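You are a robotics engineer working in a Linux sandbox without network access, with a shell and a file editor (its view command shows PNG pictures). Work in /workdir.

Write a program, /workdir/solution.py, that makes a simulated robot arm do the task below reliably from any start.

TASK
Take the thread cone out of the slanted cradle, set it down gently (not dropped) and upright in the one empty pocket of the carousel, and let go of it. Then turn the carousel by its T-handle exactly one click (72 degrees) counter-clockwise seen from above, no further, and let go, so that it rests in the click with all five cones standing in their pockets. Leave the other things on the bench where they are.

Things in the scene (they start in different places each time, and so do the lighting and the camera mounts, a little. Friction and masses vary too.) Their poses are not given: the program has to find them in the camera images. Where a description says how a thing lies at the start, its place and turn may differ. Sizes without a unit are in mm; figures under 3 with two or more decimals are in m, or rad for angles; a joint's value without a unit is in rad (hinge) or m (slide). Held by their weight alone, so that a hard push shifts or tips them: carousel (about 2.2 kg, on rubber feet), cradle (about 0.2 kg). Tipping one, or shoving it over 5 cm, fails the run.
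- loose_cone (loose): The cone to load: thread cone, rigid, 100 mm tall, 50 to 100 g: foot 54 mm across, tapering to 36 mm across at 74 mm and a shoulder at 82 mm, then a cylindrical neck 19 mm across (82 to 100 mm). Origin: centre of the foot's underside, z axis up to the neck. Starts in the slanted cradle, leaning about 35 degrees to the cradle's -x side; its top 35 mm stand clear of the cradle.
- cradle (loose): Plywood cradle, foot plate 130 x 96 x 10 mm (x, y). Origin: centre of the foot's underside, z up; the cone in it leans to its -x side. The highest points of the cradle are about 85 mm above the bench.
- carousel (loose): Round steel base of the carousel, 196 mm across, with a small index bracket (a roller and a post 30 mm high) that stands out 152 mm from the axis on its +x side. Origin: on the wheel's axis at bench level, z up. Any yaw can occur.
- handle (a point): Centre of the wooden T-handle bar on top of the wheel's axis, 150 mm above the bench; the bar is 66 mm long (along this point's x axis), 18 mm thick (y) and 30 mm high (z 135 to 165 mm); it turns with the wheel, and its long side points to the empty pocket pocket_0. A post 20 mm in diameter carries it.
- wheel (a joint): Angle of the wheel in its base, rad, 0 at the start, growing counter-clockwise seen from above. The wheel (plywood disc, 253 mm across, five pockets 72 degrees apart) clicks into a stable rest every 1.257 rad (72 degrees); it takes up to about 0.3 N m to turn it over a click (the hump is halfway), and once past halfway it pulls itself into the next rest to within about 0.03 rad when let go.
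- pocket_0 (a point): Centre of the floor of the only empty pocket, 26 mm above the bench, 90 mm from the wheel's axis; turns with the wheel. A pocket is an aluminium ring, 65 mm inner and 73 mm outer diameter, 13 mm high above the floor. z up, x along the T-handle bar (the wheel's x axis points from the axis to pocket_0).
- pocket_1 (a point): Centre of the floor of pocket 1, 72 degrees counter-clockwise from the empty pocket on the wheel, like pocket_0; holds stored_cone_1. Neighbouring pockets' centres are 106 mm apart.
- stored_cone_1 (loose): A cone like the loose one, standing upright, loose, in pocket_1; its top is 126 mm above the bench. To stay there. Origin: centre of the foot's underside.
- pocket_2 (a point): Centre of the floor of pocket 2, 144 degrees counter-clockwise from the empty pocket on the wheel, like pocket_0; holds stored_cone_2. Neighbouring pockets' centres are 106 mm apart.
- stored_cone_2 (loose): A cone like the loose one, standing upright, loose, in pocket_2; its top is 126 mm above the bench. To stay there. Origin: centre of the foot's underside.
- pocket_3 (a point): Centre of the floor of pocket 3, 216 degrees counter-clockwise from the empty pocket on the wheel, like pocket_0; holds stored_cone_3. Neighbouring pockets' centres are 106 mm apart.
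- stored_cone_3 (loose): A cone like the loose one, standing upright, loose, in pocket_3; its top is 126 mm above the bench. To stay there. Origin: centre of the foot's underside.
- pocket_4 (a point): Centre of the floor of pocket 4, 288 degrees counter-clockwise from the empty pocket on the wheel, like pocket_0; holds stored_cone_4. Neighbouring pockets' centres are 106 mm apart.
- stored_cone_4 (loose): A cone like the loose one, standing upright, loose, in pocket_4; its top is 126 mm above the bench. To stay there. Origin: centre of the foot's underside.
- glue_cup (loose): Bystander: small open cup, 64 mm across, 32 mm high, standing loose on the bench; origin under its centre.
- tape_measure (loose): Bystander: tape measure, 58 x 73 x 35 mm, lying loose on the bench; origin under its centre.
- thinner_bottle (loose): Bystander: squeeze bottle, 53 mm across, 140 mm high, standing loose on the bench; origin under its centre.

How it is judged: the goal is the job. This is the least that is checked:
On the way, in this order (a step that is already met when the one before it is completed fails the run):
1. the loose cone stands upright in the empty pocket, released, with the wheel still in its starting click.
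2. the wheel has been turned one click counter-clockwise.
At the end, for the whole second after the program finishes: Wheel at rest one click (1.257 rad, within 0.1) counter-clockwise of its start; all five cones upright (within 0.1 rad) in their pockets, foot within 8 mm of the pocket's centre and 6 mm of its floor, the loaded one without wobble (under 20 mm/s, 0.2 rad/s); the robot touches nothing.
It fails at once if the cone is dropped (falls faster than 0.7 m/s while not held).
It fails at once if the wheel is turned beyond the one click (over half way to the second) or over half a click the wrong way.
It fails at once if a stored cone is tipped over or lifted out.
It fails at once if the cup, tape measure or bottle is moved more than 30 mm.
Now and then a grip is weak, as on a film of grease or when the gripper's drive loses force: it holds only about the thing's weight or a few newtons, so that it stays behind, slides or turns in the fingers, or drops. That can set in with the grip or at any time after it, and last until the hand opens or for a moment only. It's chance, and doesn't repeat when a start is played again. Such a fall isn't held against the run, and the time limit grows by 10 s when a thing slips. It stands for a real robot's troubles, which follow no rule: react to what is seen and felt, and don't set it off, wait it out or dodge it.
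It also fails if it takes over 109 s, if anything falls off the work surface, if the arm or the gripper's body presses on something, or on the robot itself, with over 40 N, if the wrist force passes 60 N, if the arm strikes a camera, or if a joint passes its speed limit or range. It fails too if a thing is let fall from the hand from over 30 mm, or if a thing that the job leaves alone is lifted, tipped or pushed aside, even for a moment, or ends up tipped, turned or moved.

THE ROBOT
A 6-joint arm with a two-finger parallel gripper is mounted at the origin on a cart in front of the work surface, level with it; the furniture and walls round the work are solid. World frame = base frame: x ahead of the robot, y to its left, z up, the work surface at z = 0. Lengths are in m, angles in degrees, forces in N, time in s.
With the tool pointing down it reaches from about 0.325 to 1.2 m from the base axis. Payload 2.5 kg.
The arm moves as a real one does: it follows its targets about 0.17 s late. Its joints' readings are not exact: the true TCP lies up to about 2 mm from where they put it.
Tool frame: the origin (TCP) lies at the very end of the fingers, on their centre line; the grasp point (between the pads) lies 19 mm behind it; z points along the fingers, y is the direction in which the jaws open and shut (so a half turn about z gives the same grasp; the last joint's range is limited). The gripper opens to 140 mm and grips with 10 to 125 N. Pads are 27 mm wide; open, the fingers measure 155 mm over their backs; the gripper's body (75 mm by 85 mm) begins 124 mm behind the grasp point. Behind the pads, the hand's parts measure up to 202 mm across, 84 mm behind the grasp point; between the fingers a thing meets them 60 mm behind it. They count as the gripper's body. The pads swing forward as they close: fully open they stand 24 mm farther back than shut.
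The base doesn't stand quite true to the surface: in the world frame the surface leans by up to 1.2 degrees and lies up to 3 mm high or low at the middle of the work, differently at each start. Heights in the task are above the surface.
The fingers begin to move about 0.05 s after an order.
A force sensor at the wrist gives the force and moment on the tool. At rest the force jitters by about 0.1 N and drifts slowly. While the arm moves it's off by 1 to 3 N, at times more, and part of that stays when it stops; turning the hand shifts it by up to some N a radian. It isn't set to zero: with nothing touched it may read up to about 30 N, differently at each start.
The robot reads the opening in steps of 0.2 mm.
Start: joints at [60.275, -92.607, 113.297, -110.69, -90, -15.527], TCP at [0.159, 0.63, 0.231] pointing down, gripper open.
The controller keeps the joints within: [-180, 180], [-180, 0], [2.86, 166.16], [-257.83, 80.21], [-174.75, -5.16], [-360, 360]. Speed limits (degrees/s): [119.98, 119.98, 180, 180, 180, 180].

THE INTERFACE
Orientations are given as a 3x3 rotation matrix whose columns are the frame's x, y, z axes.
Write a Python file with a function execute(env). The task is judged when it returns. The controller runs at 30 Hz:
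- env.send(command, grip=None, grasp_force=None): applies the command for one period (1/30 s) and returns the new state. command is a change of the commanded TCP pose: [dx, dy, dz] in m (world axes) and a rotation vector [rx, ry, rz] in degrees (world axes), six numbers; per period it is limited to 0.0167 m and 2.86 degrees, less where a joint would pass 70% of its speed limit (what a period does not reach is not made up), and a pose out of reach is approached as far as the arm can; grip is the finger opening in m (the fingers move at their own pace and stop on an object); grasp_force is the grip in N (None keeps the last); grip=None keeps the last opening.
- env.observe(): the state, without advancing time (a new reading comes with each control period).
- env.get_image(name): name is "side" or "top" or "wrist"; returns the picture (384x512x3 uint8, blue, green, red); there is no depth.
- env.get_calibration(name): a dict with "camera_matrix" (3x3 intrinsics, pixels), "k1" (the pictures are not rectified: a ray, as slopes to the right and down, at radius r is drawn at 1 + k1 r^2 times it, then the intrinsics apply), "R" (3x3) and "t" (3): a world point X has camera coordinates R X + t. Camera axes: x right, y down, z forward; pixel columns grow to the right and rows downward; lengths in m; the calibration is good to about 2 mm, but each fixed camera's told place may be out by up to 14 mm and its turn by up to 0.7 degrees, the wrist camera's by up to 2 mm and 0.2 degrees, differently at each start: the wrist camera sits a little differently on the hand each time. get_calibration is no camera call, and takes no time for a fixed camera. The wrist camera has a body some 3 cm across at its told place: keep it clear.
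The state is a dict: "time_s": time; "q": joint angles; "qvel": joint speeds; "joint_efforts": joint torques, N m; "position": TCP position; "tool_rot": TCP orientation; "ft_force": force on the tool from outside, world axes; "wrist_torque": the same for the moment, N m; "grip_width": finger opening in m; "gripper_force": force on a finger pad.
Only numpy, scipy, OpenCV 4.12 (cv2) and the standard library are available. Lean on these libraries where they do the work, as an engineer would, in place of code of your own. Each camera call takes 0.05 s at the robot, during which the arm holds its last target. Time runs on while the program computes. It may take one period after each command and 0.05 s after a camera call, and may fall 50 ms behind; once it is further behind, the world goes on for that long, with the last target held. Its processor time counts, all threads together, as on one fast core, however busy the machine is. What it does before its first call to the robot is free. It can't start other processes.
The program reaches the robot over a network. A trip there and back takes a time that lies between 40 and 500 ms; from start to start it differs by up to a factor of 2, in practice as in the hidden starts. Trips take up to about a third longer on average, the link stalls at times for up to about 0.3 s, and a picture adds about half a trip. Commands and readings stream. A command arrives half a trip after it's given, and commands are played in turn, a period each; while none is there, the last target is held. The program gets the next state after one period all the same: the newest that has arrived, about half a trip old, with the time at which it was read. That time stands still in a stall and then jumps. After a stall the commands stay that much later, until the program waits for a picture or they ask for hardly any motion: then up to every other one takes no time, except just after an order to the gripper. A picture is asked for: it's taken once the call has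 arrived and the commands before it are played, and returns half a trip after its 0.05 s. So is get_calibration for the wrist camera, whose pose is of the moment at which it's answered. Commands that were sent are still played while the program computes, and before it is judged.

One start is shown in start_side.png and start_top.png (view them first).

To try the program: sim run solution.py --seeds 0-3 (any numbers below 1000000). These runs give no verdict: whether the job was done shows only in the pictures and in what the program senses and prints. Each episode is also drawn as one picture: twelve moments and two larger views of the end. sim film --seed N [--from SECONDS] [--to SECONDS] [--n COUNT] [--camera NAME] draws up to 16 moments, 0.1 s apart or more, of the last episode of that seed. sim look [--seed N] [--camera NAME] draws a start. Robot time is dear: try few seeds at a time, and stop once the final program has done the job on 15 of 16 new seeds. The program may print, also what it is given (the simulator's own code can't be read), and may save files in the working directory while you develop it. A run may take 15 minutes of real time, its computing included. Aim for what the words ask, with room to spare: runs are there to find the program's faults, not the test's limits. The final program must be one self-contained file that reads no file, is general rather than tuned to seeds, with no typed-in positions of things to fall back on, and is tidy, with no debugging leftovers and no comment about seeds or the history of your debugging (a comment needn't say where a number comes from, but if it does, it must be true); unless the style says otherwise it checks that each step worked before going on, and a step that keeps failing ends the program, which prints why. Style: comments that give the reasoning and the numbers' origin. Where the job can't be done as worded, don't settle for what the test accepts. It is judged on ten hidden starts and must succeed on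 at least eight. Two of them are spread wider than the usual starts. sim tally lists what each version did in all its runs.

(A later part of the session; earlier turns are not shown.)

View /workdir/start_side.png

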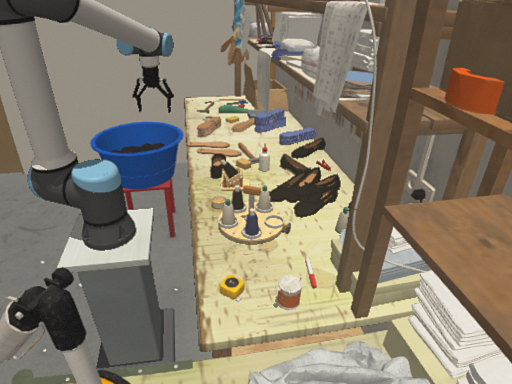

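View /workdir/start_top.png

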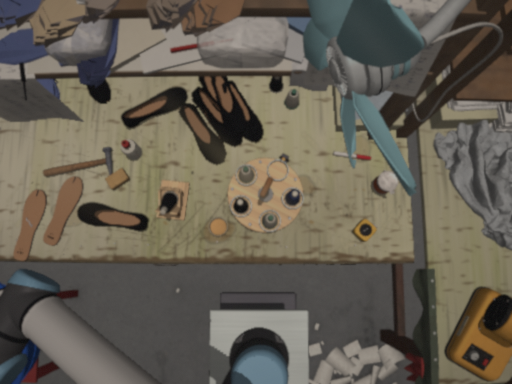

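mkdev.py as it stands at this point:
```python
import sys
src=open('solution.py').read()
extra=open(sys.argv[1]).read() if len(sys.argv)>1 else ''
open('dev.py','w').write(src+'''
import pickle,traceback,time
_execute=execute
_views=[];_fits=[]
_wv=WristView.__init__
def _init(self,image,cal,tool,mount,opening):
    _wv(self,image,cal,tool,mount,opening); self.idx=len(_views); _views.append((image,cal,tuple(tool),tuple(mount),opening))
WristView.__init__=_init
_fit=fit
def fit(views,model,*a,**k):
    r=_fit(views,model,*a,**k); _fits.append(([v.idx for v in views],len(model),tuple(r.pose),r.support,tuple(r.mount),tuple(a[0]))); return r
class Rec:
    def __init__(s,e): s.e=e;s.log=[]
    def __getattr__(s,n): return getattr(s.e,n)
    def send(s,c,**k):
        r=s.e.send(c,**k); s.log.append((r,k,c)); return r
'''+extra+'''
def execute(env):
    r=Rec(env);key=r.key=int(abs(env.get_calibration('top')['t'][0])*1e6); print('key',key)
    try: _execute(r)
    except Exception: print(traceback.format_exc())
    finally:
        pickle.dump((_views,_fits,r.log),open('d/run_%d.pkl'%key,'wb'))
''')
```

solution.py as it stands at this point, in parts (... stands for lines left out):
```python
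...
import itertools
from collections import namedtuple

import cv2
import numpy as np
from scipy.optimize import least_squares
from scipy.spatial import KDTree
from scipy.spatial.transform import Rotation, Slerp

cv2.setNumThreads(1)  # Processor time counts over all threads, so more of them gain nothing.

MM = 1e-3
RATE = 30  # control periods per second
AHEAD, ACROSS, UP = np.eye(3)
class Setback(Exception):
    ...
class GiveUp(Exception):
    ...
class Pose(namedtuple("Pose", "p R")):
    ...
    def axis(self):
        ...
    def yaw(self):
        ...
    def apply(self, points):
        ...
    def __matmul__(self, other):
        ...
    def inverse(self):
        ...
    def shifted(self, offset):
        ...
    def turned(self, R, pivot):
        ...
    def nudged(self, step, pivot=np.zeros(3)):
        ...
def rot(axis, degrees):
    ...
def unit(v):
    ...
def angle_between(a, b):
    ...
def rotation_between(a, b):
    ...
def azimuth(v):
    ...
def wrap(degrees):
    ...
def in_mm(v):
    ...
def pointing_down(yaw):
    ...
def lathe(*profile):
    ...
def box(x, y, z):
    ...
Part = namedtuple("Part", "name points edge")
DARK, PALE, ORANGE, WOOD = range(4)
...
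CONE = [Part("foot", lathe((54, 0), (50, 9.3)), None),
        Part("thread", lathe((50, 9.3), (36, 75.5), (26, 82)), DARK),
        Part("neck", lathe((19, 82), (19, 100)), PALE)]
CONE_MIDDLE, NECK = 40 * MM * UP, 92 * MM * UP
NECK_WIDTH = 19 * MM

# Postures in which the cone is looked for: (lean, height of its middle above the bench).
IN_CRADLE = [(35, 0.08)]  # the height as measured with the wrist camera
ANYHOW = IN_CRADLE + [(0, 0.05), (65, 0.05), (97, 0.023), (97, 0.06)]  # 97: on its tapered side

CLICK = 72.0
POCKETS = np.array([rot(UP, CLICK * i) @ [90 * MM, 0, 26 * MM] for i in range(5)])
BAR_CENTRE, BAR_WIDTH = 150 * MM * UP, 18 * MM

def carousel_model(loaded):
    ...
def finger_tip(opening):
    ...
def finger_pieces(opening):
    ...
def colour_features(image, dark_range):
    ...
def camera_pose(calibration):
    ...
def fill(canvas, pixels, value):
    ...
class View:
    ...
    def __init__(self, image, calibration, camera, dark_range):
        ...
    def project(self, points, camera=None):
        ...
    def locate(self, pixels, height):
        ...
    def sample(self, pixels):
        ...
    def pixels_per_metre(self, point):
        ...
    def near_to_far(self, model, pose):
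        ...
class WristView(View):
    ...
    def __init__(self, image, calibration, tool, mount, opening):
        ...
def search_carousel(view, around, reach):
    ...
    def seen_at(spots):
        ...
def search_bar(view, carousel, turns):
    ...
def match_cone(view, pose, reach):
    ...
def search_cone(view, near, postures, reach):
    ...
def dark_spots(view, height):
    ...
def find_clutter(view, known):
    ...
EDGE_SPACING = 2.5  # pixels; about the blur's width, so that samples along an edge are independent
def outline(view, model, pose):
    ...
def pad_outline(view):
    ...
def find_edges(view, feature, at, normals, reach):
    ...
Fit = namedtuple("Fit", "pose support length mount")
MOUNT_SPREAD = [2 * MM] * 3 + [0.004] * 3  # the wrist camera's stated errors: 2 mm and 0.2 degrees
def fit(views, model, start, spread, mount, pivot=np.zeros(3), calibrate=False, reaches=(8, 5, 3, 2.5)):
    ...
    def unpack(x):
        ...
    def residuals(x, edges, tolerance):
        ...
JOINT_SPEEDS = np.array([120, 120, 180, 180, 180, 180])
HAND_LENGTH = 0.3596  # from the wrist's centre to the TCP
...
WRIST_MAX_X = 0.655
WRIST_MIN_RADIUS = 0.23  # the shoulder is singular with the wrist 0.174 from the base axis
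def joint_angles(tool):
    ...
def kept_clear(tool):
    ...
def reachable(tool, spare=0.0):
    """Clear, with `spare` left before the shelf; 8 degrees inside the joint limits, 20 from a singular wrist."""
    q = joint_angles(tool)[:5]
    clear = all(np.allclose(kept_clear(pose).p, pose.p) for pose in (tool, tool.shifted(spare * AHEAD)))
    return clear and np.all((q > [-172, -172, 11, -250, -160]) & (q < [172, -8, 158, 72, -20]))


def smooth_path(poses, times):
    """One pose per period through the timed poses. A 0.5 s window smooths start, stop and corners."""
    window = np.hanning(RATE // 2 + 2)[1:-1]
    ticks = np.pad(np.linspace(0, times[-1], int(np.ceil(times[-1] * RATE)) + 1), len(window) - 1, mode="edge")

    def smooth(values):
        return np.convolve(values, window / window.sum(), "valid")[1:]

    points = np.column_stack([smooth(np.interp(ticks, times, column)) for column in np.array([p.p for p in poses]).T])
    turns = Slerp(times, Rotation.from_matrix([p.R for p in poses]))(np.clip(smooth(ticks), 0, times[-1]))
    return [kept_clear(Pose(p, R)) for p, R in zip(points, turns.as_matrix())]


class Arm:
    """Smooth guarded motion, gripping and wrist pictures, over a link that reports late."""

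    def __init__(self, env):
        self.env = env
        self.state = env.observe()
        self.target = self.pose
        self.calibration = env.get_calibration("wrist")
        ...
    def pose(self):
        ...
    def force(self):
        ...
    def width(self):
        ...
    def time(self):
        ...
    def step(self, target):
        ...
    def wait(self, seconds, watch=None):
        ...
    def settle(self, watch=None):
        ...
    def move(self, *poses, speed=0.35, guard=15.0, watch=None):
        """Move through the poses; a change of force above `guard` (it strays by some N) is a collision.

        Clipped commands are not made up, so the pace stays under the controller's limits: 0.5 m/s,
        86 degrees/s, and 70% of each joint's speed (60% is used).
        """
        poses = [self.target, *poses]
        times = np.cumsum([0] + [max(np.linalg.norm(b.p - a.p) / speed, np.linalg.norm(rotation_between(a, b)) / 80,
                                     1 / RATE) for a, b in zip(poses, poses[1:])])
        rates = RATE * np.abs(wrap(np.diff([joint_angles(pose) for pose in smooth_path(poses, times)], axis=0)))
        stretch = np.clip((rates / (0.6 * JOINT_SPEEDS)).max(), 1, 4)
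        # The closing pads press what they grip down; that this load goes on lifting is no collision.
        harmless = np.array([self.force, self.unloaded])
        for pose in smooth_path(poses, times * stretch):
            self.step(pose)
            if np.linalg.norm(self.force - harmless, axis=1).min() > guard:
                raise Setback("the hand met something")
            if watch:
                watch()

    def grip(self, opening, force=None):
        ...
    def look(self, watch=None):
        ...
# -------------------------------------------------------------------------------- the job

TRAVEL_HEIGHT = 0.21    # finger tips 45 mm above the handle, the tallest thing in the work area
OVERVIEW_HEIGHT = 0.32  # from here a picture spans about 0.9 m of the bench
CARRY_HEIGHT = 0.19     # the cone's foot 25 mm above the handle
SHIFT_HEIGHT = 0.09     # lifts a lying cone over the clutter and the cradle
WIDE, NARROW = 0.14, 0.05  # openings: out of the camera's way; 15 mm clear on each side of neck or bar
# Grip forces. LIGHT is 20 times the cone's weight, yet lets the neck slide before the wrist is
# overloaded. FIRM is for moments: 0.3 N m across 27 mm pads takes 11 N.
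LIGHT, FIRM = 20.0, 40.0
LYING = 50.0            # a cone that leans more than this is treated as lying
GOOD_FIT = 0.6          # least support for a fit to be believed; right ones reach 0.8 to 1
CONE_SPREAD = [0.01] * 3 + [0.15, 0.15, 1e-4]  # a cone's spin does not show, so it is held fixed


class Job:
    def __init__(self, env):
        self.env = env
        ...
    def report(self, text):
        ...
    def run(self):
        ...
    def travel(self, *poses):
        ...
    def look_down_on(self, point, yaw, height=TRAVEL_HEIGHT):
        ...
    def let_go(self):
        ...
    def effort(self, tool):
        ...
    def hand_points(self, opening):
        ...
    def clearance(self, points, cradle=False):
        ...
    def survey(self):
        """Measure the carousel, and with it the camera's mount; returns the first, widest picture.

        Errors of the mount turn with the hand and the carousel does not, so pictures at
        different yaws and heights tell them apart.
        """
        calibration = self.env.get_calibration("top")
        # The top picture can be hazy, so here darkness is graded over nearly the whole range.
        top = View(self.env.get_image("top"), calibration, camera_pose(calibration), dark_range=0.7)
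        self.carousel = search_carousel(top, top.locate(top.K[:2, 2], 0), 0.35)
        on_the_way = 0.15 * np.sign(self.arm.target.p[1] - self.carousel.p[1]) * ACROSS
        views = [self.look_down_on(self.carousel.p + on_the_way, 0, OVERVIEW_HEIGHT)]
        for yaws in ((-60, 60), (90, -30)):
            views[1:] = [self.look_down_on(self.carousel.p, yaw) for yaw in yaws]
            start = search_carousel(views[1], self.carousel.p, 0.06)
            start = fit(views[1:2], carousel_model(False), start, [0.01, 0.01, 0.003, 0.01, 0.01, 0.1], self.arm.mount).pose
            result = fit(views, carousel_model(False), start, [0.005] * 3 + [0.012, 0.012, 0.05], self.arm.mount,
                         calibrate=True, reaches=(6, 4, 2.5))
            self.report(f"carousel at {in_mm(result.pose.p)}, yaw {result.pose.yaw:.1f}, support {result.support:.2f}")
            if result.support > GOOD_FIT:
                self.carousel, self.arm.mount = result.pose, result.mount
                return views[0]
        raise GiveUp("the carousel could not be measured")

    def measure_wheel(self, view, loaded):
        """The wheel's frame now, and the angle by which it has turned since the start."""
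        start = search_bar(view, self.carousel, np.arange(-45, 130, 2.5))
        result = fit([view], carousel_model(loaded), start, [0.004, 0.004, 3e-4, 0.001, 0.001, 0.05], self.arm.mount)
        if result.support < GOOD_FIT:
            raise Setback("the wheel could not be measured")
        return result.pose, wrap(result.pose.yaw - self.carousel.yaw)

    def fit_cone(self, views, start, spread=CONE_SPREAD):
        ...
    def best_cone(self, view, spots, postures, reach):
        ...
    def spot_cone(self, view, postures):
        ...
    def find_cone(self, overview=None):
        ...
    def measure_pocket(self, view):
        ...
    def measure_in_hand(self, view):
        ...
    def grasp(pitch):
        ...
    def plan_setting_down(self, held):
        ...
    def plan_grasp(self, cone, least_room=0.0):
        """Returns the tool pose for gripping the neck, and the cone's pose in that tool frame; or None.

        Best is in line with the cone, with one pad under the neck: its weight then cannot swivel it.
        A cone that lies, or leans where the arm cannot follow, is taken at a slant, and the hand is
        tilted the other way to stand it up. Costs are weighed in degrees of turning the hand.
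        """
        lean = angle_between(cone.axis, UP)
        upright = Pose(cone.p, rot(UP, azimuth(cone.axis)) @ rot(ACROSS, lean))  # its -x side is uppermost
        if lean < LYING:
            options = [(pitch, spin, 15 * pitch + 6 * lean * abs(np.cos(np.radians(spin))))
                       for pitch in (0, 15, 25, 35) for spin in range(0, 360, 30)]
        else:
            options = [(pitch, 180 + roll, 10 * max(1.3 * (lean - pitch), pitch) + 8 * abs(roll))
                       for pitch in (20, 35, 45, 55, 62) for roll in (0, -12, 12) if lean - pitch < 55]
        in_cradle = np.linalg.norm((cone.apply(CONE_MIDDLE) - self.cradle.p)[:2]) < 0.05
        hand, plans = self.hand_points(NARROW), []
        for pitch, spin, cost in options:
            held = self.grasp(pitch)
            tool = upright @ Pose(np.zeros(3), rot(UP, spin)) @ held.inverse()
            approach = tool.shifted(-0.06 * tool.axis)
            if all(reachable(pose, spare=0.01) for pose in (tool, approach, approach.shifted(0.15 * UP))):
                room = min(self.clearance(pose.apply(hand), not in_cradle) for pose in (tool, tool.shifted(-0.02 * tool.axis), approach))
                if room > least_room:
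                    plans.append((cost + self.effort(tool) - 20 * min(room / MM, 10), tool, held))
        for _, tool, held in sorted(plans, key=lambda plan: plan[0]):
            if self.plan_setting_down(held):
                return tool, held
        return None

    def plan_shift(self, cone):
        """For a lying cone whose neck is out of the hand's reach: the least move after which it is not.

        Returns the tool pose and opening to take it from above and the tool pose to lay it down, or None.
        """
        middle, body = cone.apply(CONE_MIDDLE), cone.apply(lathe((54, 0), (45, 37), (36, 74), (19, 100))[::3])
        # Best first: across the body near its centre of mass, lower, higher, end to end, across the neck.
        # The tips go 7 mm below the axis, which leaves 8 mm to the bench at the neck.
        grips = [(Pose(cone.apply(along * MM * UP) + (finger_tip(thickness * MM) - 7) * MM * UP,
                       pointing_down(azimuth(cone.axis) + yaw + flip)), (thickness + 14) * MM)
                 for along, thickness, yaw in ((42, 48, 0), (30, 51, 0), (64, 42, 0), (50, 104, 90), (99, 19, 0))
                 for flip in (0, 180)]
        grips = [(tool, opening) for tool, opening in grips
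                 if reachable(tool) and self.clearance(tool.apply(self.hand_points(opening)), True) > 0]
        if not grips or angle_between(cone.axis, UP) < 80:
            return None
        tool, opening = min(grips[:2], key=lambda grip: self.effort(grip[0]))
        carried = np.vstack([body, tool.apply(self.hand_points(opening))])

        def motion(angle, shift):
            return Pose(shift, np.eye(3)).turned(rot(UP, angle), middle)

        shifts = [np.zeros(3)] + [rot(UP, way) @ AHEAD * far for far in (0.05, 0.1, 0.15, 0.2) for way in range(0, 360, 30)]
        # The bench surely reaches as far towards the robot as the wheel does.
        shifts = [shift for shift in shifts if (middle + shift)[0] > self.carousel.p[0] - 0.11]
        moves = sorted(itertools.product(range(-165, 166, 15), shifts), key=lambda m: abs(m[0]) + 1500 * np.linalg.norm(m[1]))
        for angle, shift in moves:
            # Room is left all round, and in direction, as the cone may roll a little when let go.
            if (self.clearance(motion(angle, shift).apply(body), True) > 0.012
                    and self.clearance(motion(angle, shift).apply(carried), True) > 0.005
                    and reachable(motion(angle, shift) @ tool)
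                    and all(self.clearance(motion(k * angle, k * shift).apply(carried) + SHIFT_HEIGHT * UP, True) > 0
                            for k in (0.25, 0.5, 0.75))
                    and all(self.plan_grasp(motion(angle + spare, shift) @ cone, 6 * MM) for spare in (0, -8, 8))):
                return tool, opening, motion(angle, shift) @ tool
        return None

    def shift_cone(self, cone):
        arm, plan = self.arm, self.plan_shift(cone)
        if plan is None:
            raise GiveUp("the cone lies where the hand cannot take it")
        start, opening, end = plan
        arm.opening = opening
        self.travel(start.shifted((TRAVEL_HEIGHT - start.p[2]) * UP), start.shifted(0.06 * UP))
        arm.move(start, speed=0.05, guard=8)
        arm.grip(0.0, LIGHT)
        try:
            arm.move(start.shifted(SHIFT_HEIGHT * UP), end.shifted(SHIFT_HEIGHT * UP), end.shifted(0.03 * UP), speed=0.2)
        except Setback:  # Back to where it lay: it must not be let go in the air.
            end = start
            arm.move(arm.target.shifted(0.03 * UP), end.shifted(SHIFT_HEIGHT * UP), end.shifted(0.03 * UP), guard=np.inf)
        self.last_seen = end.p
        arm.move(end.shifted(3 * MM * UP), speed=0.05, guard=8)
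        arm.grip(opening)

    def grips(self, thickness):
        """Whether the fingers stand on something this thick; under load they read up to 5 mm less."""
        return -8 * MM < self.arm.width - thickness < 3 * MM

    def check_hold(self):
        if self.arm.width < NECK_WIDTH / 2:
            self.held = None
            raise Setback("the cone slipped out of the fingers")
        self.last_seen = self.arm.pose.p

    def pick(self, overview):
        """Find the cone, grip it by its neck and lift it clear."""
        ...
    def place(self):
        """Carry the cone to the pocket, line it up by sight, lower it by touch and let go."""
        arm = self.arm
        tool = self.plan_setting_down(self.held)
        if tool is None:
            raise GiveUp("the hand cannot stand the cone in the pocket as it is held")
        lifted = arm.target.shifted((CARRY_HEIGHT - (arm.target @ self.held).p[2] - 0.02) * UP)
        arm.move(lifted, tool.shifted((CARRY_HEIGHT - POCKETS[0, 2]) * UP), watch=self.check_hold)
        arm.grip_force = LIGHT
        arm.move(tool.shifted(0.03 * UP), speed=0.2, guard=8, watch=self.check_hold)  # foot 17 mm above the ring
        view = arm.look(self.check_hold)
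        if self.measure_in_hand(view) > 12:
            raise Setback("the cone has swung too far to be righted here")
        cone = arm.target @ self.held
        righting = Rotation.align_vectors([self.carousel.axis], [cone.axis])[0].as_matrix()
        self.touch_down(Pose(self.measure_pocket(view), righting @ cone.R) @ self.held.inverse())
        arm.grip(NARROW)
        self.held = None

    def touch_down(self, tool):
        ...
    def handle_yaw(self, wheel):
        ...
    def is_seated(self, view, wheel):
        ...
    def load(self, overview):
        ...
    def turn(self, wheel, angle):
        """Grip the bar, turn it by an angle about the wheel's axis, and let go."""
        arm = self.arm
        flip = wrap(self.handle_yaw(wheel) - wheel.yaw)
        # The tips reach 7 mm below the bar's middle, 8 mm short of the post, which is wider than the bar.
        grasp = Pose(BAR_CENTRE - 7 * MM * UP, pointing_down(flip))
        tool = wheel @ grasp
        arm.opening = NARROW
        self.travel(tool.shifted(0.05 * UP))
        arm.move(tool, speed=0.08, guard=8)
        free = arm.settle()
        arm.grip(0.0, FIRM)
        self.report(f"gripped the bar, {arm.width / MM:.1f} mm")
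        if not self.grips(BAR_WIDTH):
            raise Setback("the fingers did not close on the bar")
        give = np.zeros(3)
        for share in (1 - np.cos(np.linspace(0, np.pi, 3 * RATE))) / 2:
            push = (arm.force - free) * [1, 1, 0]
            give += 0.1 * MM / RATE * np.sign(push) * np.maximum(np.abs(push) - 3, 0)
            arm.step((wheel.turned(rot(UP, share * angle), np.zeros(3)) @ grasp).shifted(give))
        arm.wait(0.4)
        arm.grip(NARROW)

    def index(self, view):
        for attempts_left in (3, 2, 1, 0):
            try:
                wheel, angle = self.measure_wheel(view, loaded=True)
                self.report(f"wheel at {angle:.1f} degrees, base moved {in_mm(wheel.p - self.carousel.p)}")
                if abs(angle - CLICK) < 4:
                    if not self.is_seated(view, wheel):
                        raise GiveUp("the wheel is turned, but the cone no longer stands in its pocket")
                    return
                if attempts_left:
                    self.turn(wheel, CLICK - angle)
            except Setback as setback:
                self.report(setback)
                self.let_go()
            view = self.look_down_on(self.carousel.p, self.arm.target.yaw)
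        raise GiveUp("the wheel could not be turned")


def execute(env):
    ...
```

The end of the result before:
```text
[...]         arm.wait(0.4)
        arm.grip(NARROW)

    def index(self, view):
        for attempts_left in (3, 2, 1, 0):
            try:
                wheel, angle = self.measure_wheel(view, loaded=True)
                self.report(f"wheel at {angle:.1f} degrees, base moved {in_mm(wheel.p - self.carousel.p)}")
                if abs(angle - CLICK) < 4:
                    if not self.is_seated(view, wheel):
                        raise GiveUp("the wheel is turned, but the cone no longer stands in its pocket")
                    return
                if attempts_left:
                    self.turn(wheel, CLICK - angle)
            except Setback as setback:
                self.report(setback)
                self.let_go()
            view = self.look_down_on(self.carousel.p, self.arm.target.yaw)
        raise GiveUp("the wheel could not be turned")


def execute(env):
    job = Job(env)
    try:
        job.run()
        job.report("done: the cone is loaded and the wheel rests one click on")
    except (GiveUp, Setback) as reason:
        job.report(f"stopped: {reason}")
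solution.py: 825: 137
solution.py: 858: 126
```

```bash
cd /workdir; python3 - <<'E'
s=open('solution.py').read()
def rep(a,b):
    global s
    assert s.count(a)==1,(s.count(a),a); s=s.replace(a,b)
def block(start,end,new):
    global s
    i=s.index(start);j=s.index(end,i); s=s[:i]+new+s[j:]
block("def smooth_path","class Arm",'''def smooth_path(poses, times):
    """One pose per period through the timed poses. A 0.5 s window smooths start, stop and corners.

    Tilt and yaw are interpolated apart, so that the hand never leans further than at the poses given.
    """
    tilts = [Rotation.align_vectors([pose.axis], [-UP])[0] for pose in poses]
    yaws = np.unwrap([azimuth(tilt.inv().apply(pose.R[:, 0])) for tilt, pose in zip(tilts, poses)], period=360)
    knots = np.column_stack([[pose.p for pose in poses], [tilt.as_rotvec() for tilt in tilts], yaws])
    window = np.hanning(RATE // 2 + 2)[1:-1]
    ticks = np.pad(np.linspace(0, times[-1], int(np.ceil(times[-1] * RATE)) + 1), len(window) - 1, mode="edge")
    path = np.column_stack([np.convolve(np.interp(ticks, times, column), window / window.sum(), "valid")
                            for column in knots.T])
    return [kept_clear(Pose(row[:3], Rotation.from_rotvec(row[3:6]).as_matrix() @ pointing_down(row[6]))) for row in path]


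''')
rep("import Rotation, Slerp","import Rotation")
block("        rates = RATE * np.abs(wrap","        # The closing pads",'''        path = smooth_path(poses, times)
        joint_rate = RATE * np.abs(wrap(np.diff([joint_angles(pose) for pose in path], axis=0)) / JOINT_SPEEDS).max()
        turn_rate = RATE * max(np.linalg.norm(rotation_between(a, b)) for a, b in zip(path, path[1:]))
        stretch = np.clip(max(joint_rate / 0.6, turn_rate / 80), 1, 4)
''')
rep("smooth_path(poses, times * stretch):","smooth_path(poses, times * stretch)[1:]:")
rep("""        lifted = arm.target.shifted((CARRY_HEIGHT - (arm.target @ self.held).p[2] - 0.02) * UP)
        arm.move(lifted, tool.shifted((CARRY_HEIGHT - POCKETS[0, 2]) * UP), watch=self.check_hold)
""","""        high = tool.shifted((CARRY_HEIGHT - POCKETS[0, 2]) * UP)
        arm.move(arm.target.shifted((high.p[2] - arm.target.p[2]) * UP), high, watch=self.check_hold)
""")
rep("def measure_wheel(self, view, loaded):","def measure_wheel(self, view):");rep("carousel_model(loaded), start","carousel_model(True), start");rep("self.measure_wheel(view, loaded=True)","self.measure_wheel(view)")
rep("""                return views[0]
""","""                return views[0]
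            self.carousel = search_carousel(views[0], self.carousel.p, 0.3)  # The top picture may have misled.
""")
rep("""            start = fit(views[1:2], carousel_model(False), start, [0.01, 0.01, 0.003, 0.01, 0.01, 0.1], self.arm.mount).pose
            result = fit(views, carousel_model(False), start, [0.005] * 3 + [0.012, 0.012, 0.05], self.arm.mount,
                         calibrate=True, reaches=(6, 4, 2.5))""","""            # Height and tilt spread as stated for the bench: within 3 mm and 1.2 degrees (0.02 rad).
            start = fit(views[1:2], model, start, [0.01, 0.01, 0.003, 0.01, 0.01, 0.1], self.arm.mount).pose
            result = fit(views, model, start, [0.005] * 3 + [0.012, 0.012, 0.05], self.arm.mount,
                         calibrate=True, reaches=(6, 4, 2.5))""")
rep("        for yaws in ((-60, 60), (90, -30)):","        model = carousel_model(loaded=False)\n        for yaws in ((-60, 60), (90, -30)):")
rep("IN_CRADLE = [(35, 0.08)]","IN_CRADLE = [(35, 0.075)]")
rep("""# Grip forces. LIGHT is 20 times the cone's weight, yet lets the neck slide before the wrist is
# overloaded. FIRM is for moments: 0.3 N m across 27 mm pads takes 11 N.""","""# Grip forces. LIGHT is 20 times the heaviest cone's weight, yet with friction near 1 the neck slides at
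# 40 N, under the wrist's limit of 60. FIRM is for moments: 0.3 N m across 27 mm pads takes 11 N.""")
rep("right ones reach 0.8 to 1","right ones reach about 0.8 to 1")
rep("read up to 5 mm less","read 2 to 6 mm less")
rep("""                room = min(self.clearance(pose.apply(hand), not in_cradle) for pose in (tool, tool.shifted(-0.02 * tool.axis), approach))""","""                room = min(self.clearance(tool.apply(hand) - back * tool.axis, not in_cradle) for back in (0, 0.02, 0.06))""")
rep("""        moves = sorted(itertools.product(range(-165, 166, 15), shifts), key=lambda m: abs(m[0]) + 1500 * np.linalg.norm(m[1]))""","""        moves = sorted(itertools.product(range(-165, 166, 15), shifts),
                       key=lambda move: abs(move[0]) + 1500 * np.linalg.norm(move[1]))  # 10 mm count as 15 degrees""")
rep("""        give = np.zeros(3)
""","""        # The hand's axis is never quite the wheel's, so it gives way to side forces beyond the sensor's 3 N
        # of error: by 0.1 mm/s per N, slow enough to be stable with the link's delay. Three seconds
        # with a soft start and stop keep the loose cones from rocking.
        give = np.zeros(3)
""")
rep("""    def index(self, view):
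""","""    def index(self, view):
        \"\"\"Turn the wheel until a picture, taken after letting go, shows it one click on.

        If the grip gave way the wheel lies in one click or the other, so each turn starts from a new
        measurement. It rests within 2 degrees of a click and 5.7 are allowed; 4 lies between.
        \"\"\"
""")
rep("    def shift_cone(self, cone):\n","    def shift_cone(self, cone):\n        \"\"\"Lift a lying cone from above and lay it down where its neck can be gripped.\"\"\"\n")
rep("""    def check_hold(self):
""","""    def check_hold(self):
        \"\"\"Called each period with the cone in hand: if it is gone, the fingers shut.\"\"\"
""")
rep("""        arm.grip_force = LIGHT
""","""        arm.grip_force = LIGHT  # The cone now hangs straight, whatever the grip.
""")
open('solution.py','w').write(s)
E
wc solution.py; grep -o 'def [a-z_]*' solution.py | sort | uniq -d; awk 'length>125{print FNR": "length}' solution.py; cat > inj.py <<'E'
_DELAY={5424:56,43538:70,35246:62}
_send=Rec.send
def _s(s,c,**k):
    if not hasattr(s,'n'): s.n=0;s.m=0;s.d=_DELAY.get(s.key,10**6)
    if s.n or (s.log and s.log[-1][0]['gripper_force']>10): s.n+=1
    if s.d<s.n<s.d+8: k['grip']=0.024
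    if s.key==34069:
        if s.m or (s.log and s.log[-1][0]['gripper_force']>30): s.m+=1
        if 40<s.m<100: k['grip']=0.034
    return _send(s,c,**k)
Rec.send=_s
E
python3 mkdev.py inj.py; sim run dev.py --seeds 0,6,14
```

```text
 1072  7108 56013 solution.py
def __init__
seed 0: ran (47.11 s, 0.82 s of it while the program computed)
  peaks (forces smoothed over 0.04 s; joint_speed as a share of its limit): {'wrist_N': 17.83, 'joint_speed': 0.56}
  printed:
    key 34069
     10.5 s  carousel at (536.7, -100.5, 0.1) mm, yaw -174.2, support 0.99
     13.9 s  cone at (529.5, 274.7, 49.1) mm, leaning 34.6 degrees, support 1.00
     16.4 s  cone from close by: moved (-0.5, -0.1, -0.7) mm, support 0.97
     19.1 s  gripped 17.4 mm
     24.5 s  in hand: swung 0.7 degrees, neck moved (-0.5, -0.1, -0.0) mm, support 0.96
     30.1 s  touched down -0.9 mm from the expected height
     34.5 s  in the pocket: 0.7 mm off centre, leaning 0.5, support 0.96
     34.5 s  wheel at 0.3 degrees, base moved (0.2, -0.1, 0.4) mm
     38.5 s  gripped the bar, 16.3 mm
     45.4 s  wheel at 72.1 degrees, base moved (0.2, -0.3, 0.5) mm
     45.4 s  in the pocket: 4.8 mm off centre, leaning 1.0, support 0.99
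     45.4 s  done: the cone is loaded and the wheel rests one click on
seed 6: ran (81.76 s, 3.97 s of it while the program computed)
  peaks (forces smoothed over 0.04 s; joint_speed as a share of its limit): {'wrist_N': 16.24, 'joint_speed': 0.56}
  printed:
    key 5424
      9.6 s  carousel at (532.8, -92.3, 1.8) mm, yaw -45.3, support 0.98
     13.0 s  cone at (475.0, 207.7, 46.5) mm, leaning 33.3 degrees, support 0.99
     15.4 s  cone from close by: moved (-0.6, -0.0, -0.4) mm, support 0.96
     18.1 s  gripped 17.4 mm
     20.7 s  the cone slipped out of the fingers
     28.3 s  cone at (489.0, 76.2, 20.5) mm, leaning 90.9 degrees, support 0.97
     37.9 s  the cone lay awkwardly and was moved; it has to be measured again
     47.1 s  cone at (697.4, 29.7, 28.8) mm, leaning 100.1 degrees, support 0.82
     50.2 s  cone from close by: moved (-0.4, -0.6, 1.0) mm, support 0.85
     53.1 s  gripped 15.6 mm
     55.1 s  in hand: swung 0.6 degrees, neck moved (0.8, -0.0, -0.6) mm, support 0.85
     59.9 s  in hand: swung 10.7 degrees, neck moved (-1.0, -0.1, 0.6) mm, support 0.99
     64.9 s  touched down +0.1 mm from the expected height
     69.4 s  in the pocket: 1.5 mm off centre, leaning 0.6, support 0.99
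     69.4 s  wheel at -0.2 degrees, base moved (-0.0, 0.2, 0.2) mm
     73.1 s  gripped the bar, 16.3 mm
     80.1 s  wheel at 71.8 degrees, base moved (0.1, -0.1, 0.3) mm
     80.1 s  in the pocket: 1.7 mm off centre, leaning 0.7, support 0.99
     80.1 s  done: the cone is loaded and the wheel rests one click on
seed 14: ran (66.56 s, 2.28 s of it while the program computed)
  peaks (forces smoothed over 0.04 s; joint_speed as a share of its limit): {'wrist_N': 18.09, 'joint_speed': 0.59}
  printed:
    key 43538
     10.3 s  carousel at (544.4, -90.4, 0.3) mm, yaw 129.4, support 0.93
     13.7 s  cone at (633.1, 300.8, 43.0) mm, leaning 35.5 degrees, support 0.94
     16.1 s  cone from close by: moved (-1.0, -0.0, -0.9) mm, support 0.92
     18.9 s  gripped 17.4 mm
     22.2 s  the cone slipped out of the fingers
     29.7 s  cone at (518.8, 71.0, 28.0) mm, leaning 94.2 degrees, support 0.84
     33.6 s  cone from close by: moved (-0.8, -0.2, -4.8) mm, support 0.86
     36.5 s  gripped 14.0 mm
     38.7 s  in hand: swung 8.5 degrees, neck moved (-0.7, -0.4, 0.6) mm, support 0.94
     44.2 s  in hand: swung 3.4 degrees, neck moved (0.3, 0.1, 0.0) mm, support 0.99
     48.4 s  touched down +1.9 mm from the expected height
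     53.5 s  in the pocket: 4.0 mm off centre, leaning 0.9, support 0.95
     53.5 s  wheel at 0.2 degrees, base moved (0.1, 0.1, 0.2) mm
     57.6 s  gripped the bar, 16.3 mm
     64.9 s  wheel at 71.7 degrees, base moved (0.2, -0.2, 0.2) mm
     64.9 s  in the pocket: 4.4 mm off centre, leaning 0.6, support 0.94
     64.9 s  done: the cone is loaded and the wheel rests one click on
seed 0 drawn, picture: /workdir/pics/film_34_0.png
seed 6 drawn, picture: /workdir/pics/film_34_6.png
seed 14 drawn, picture: /workdir/pics/film_34_14.png
3 run
```

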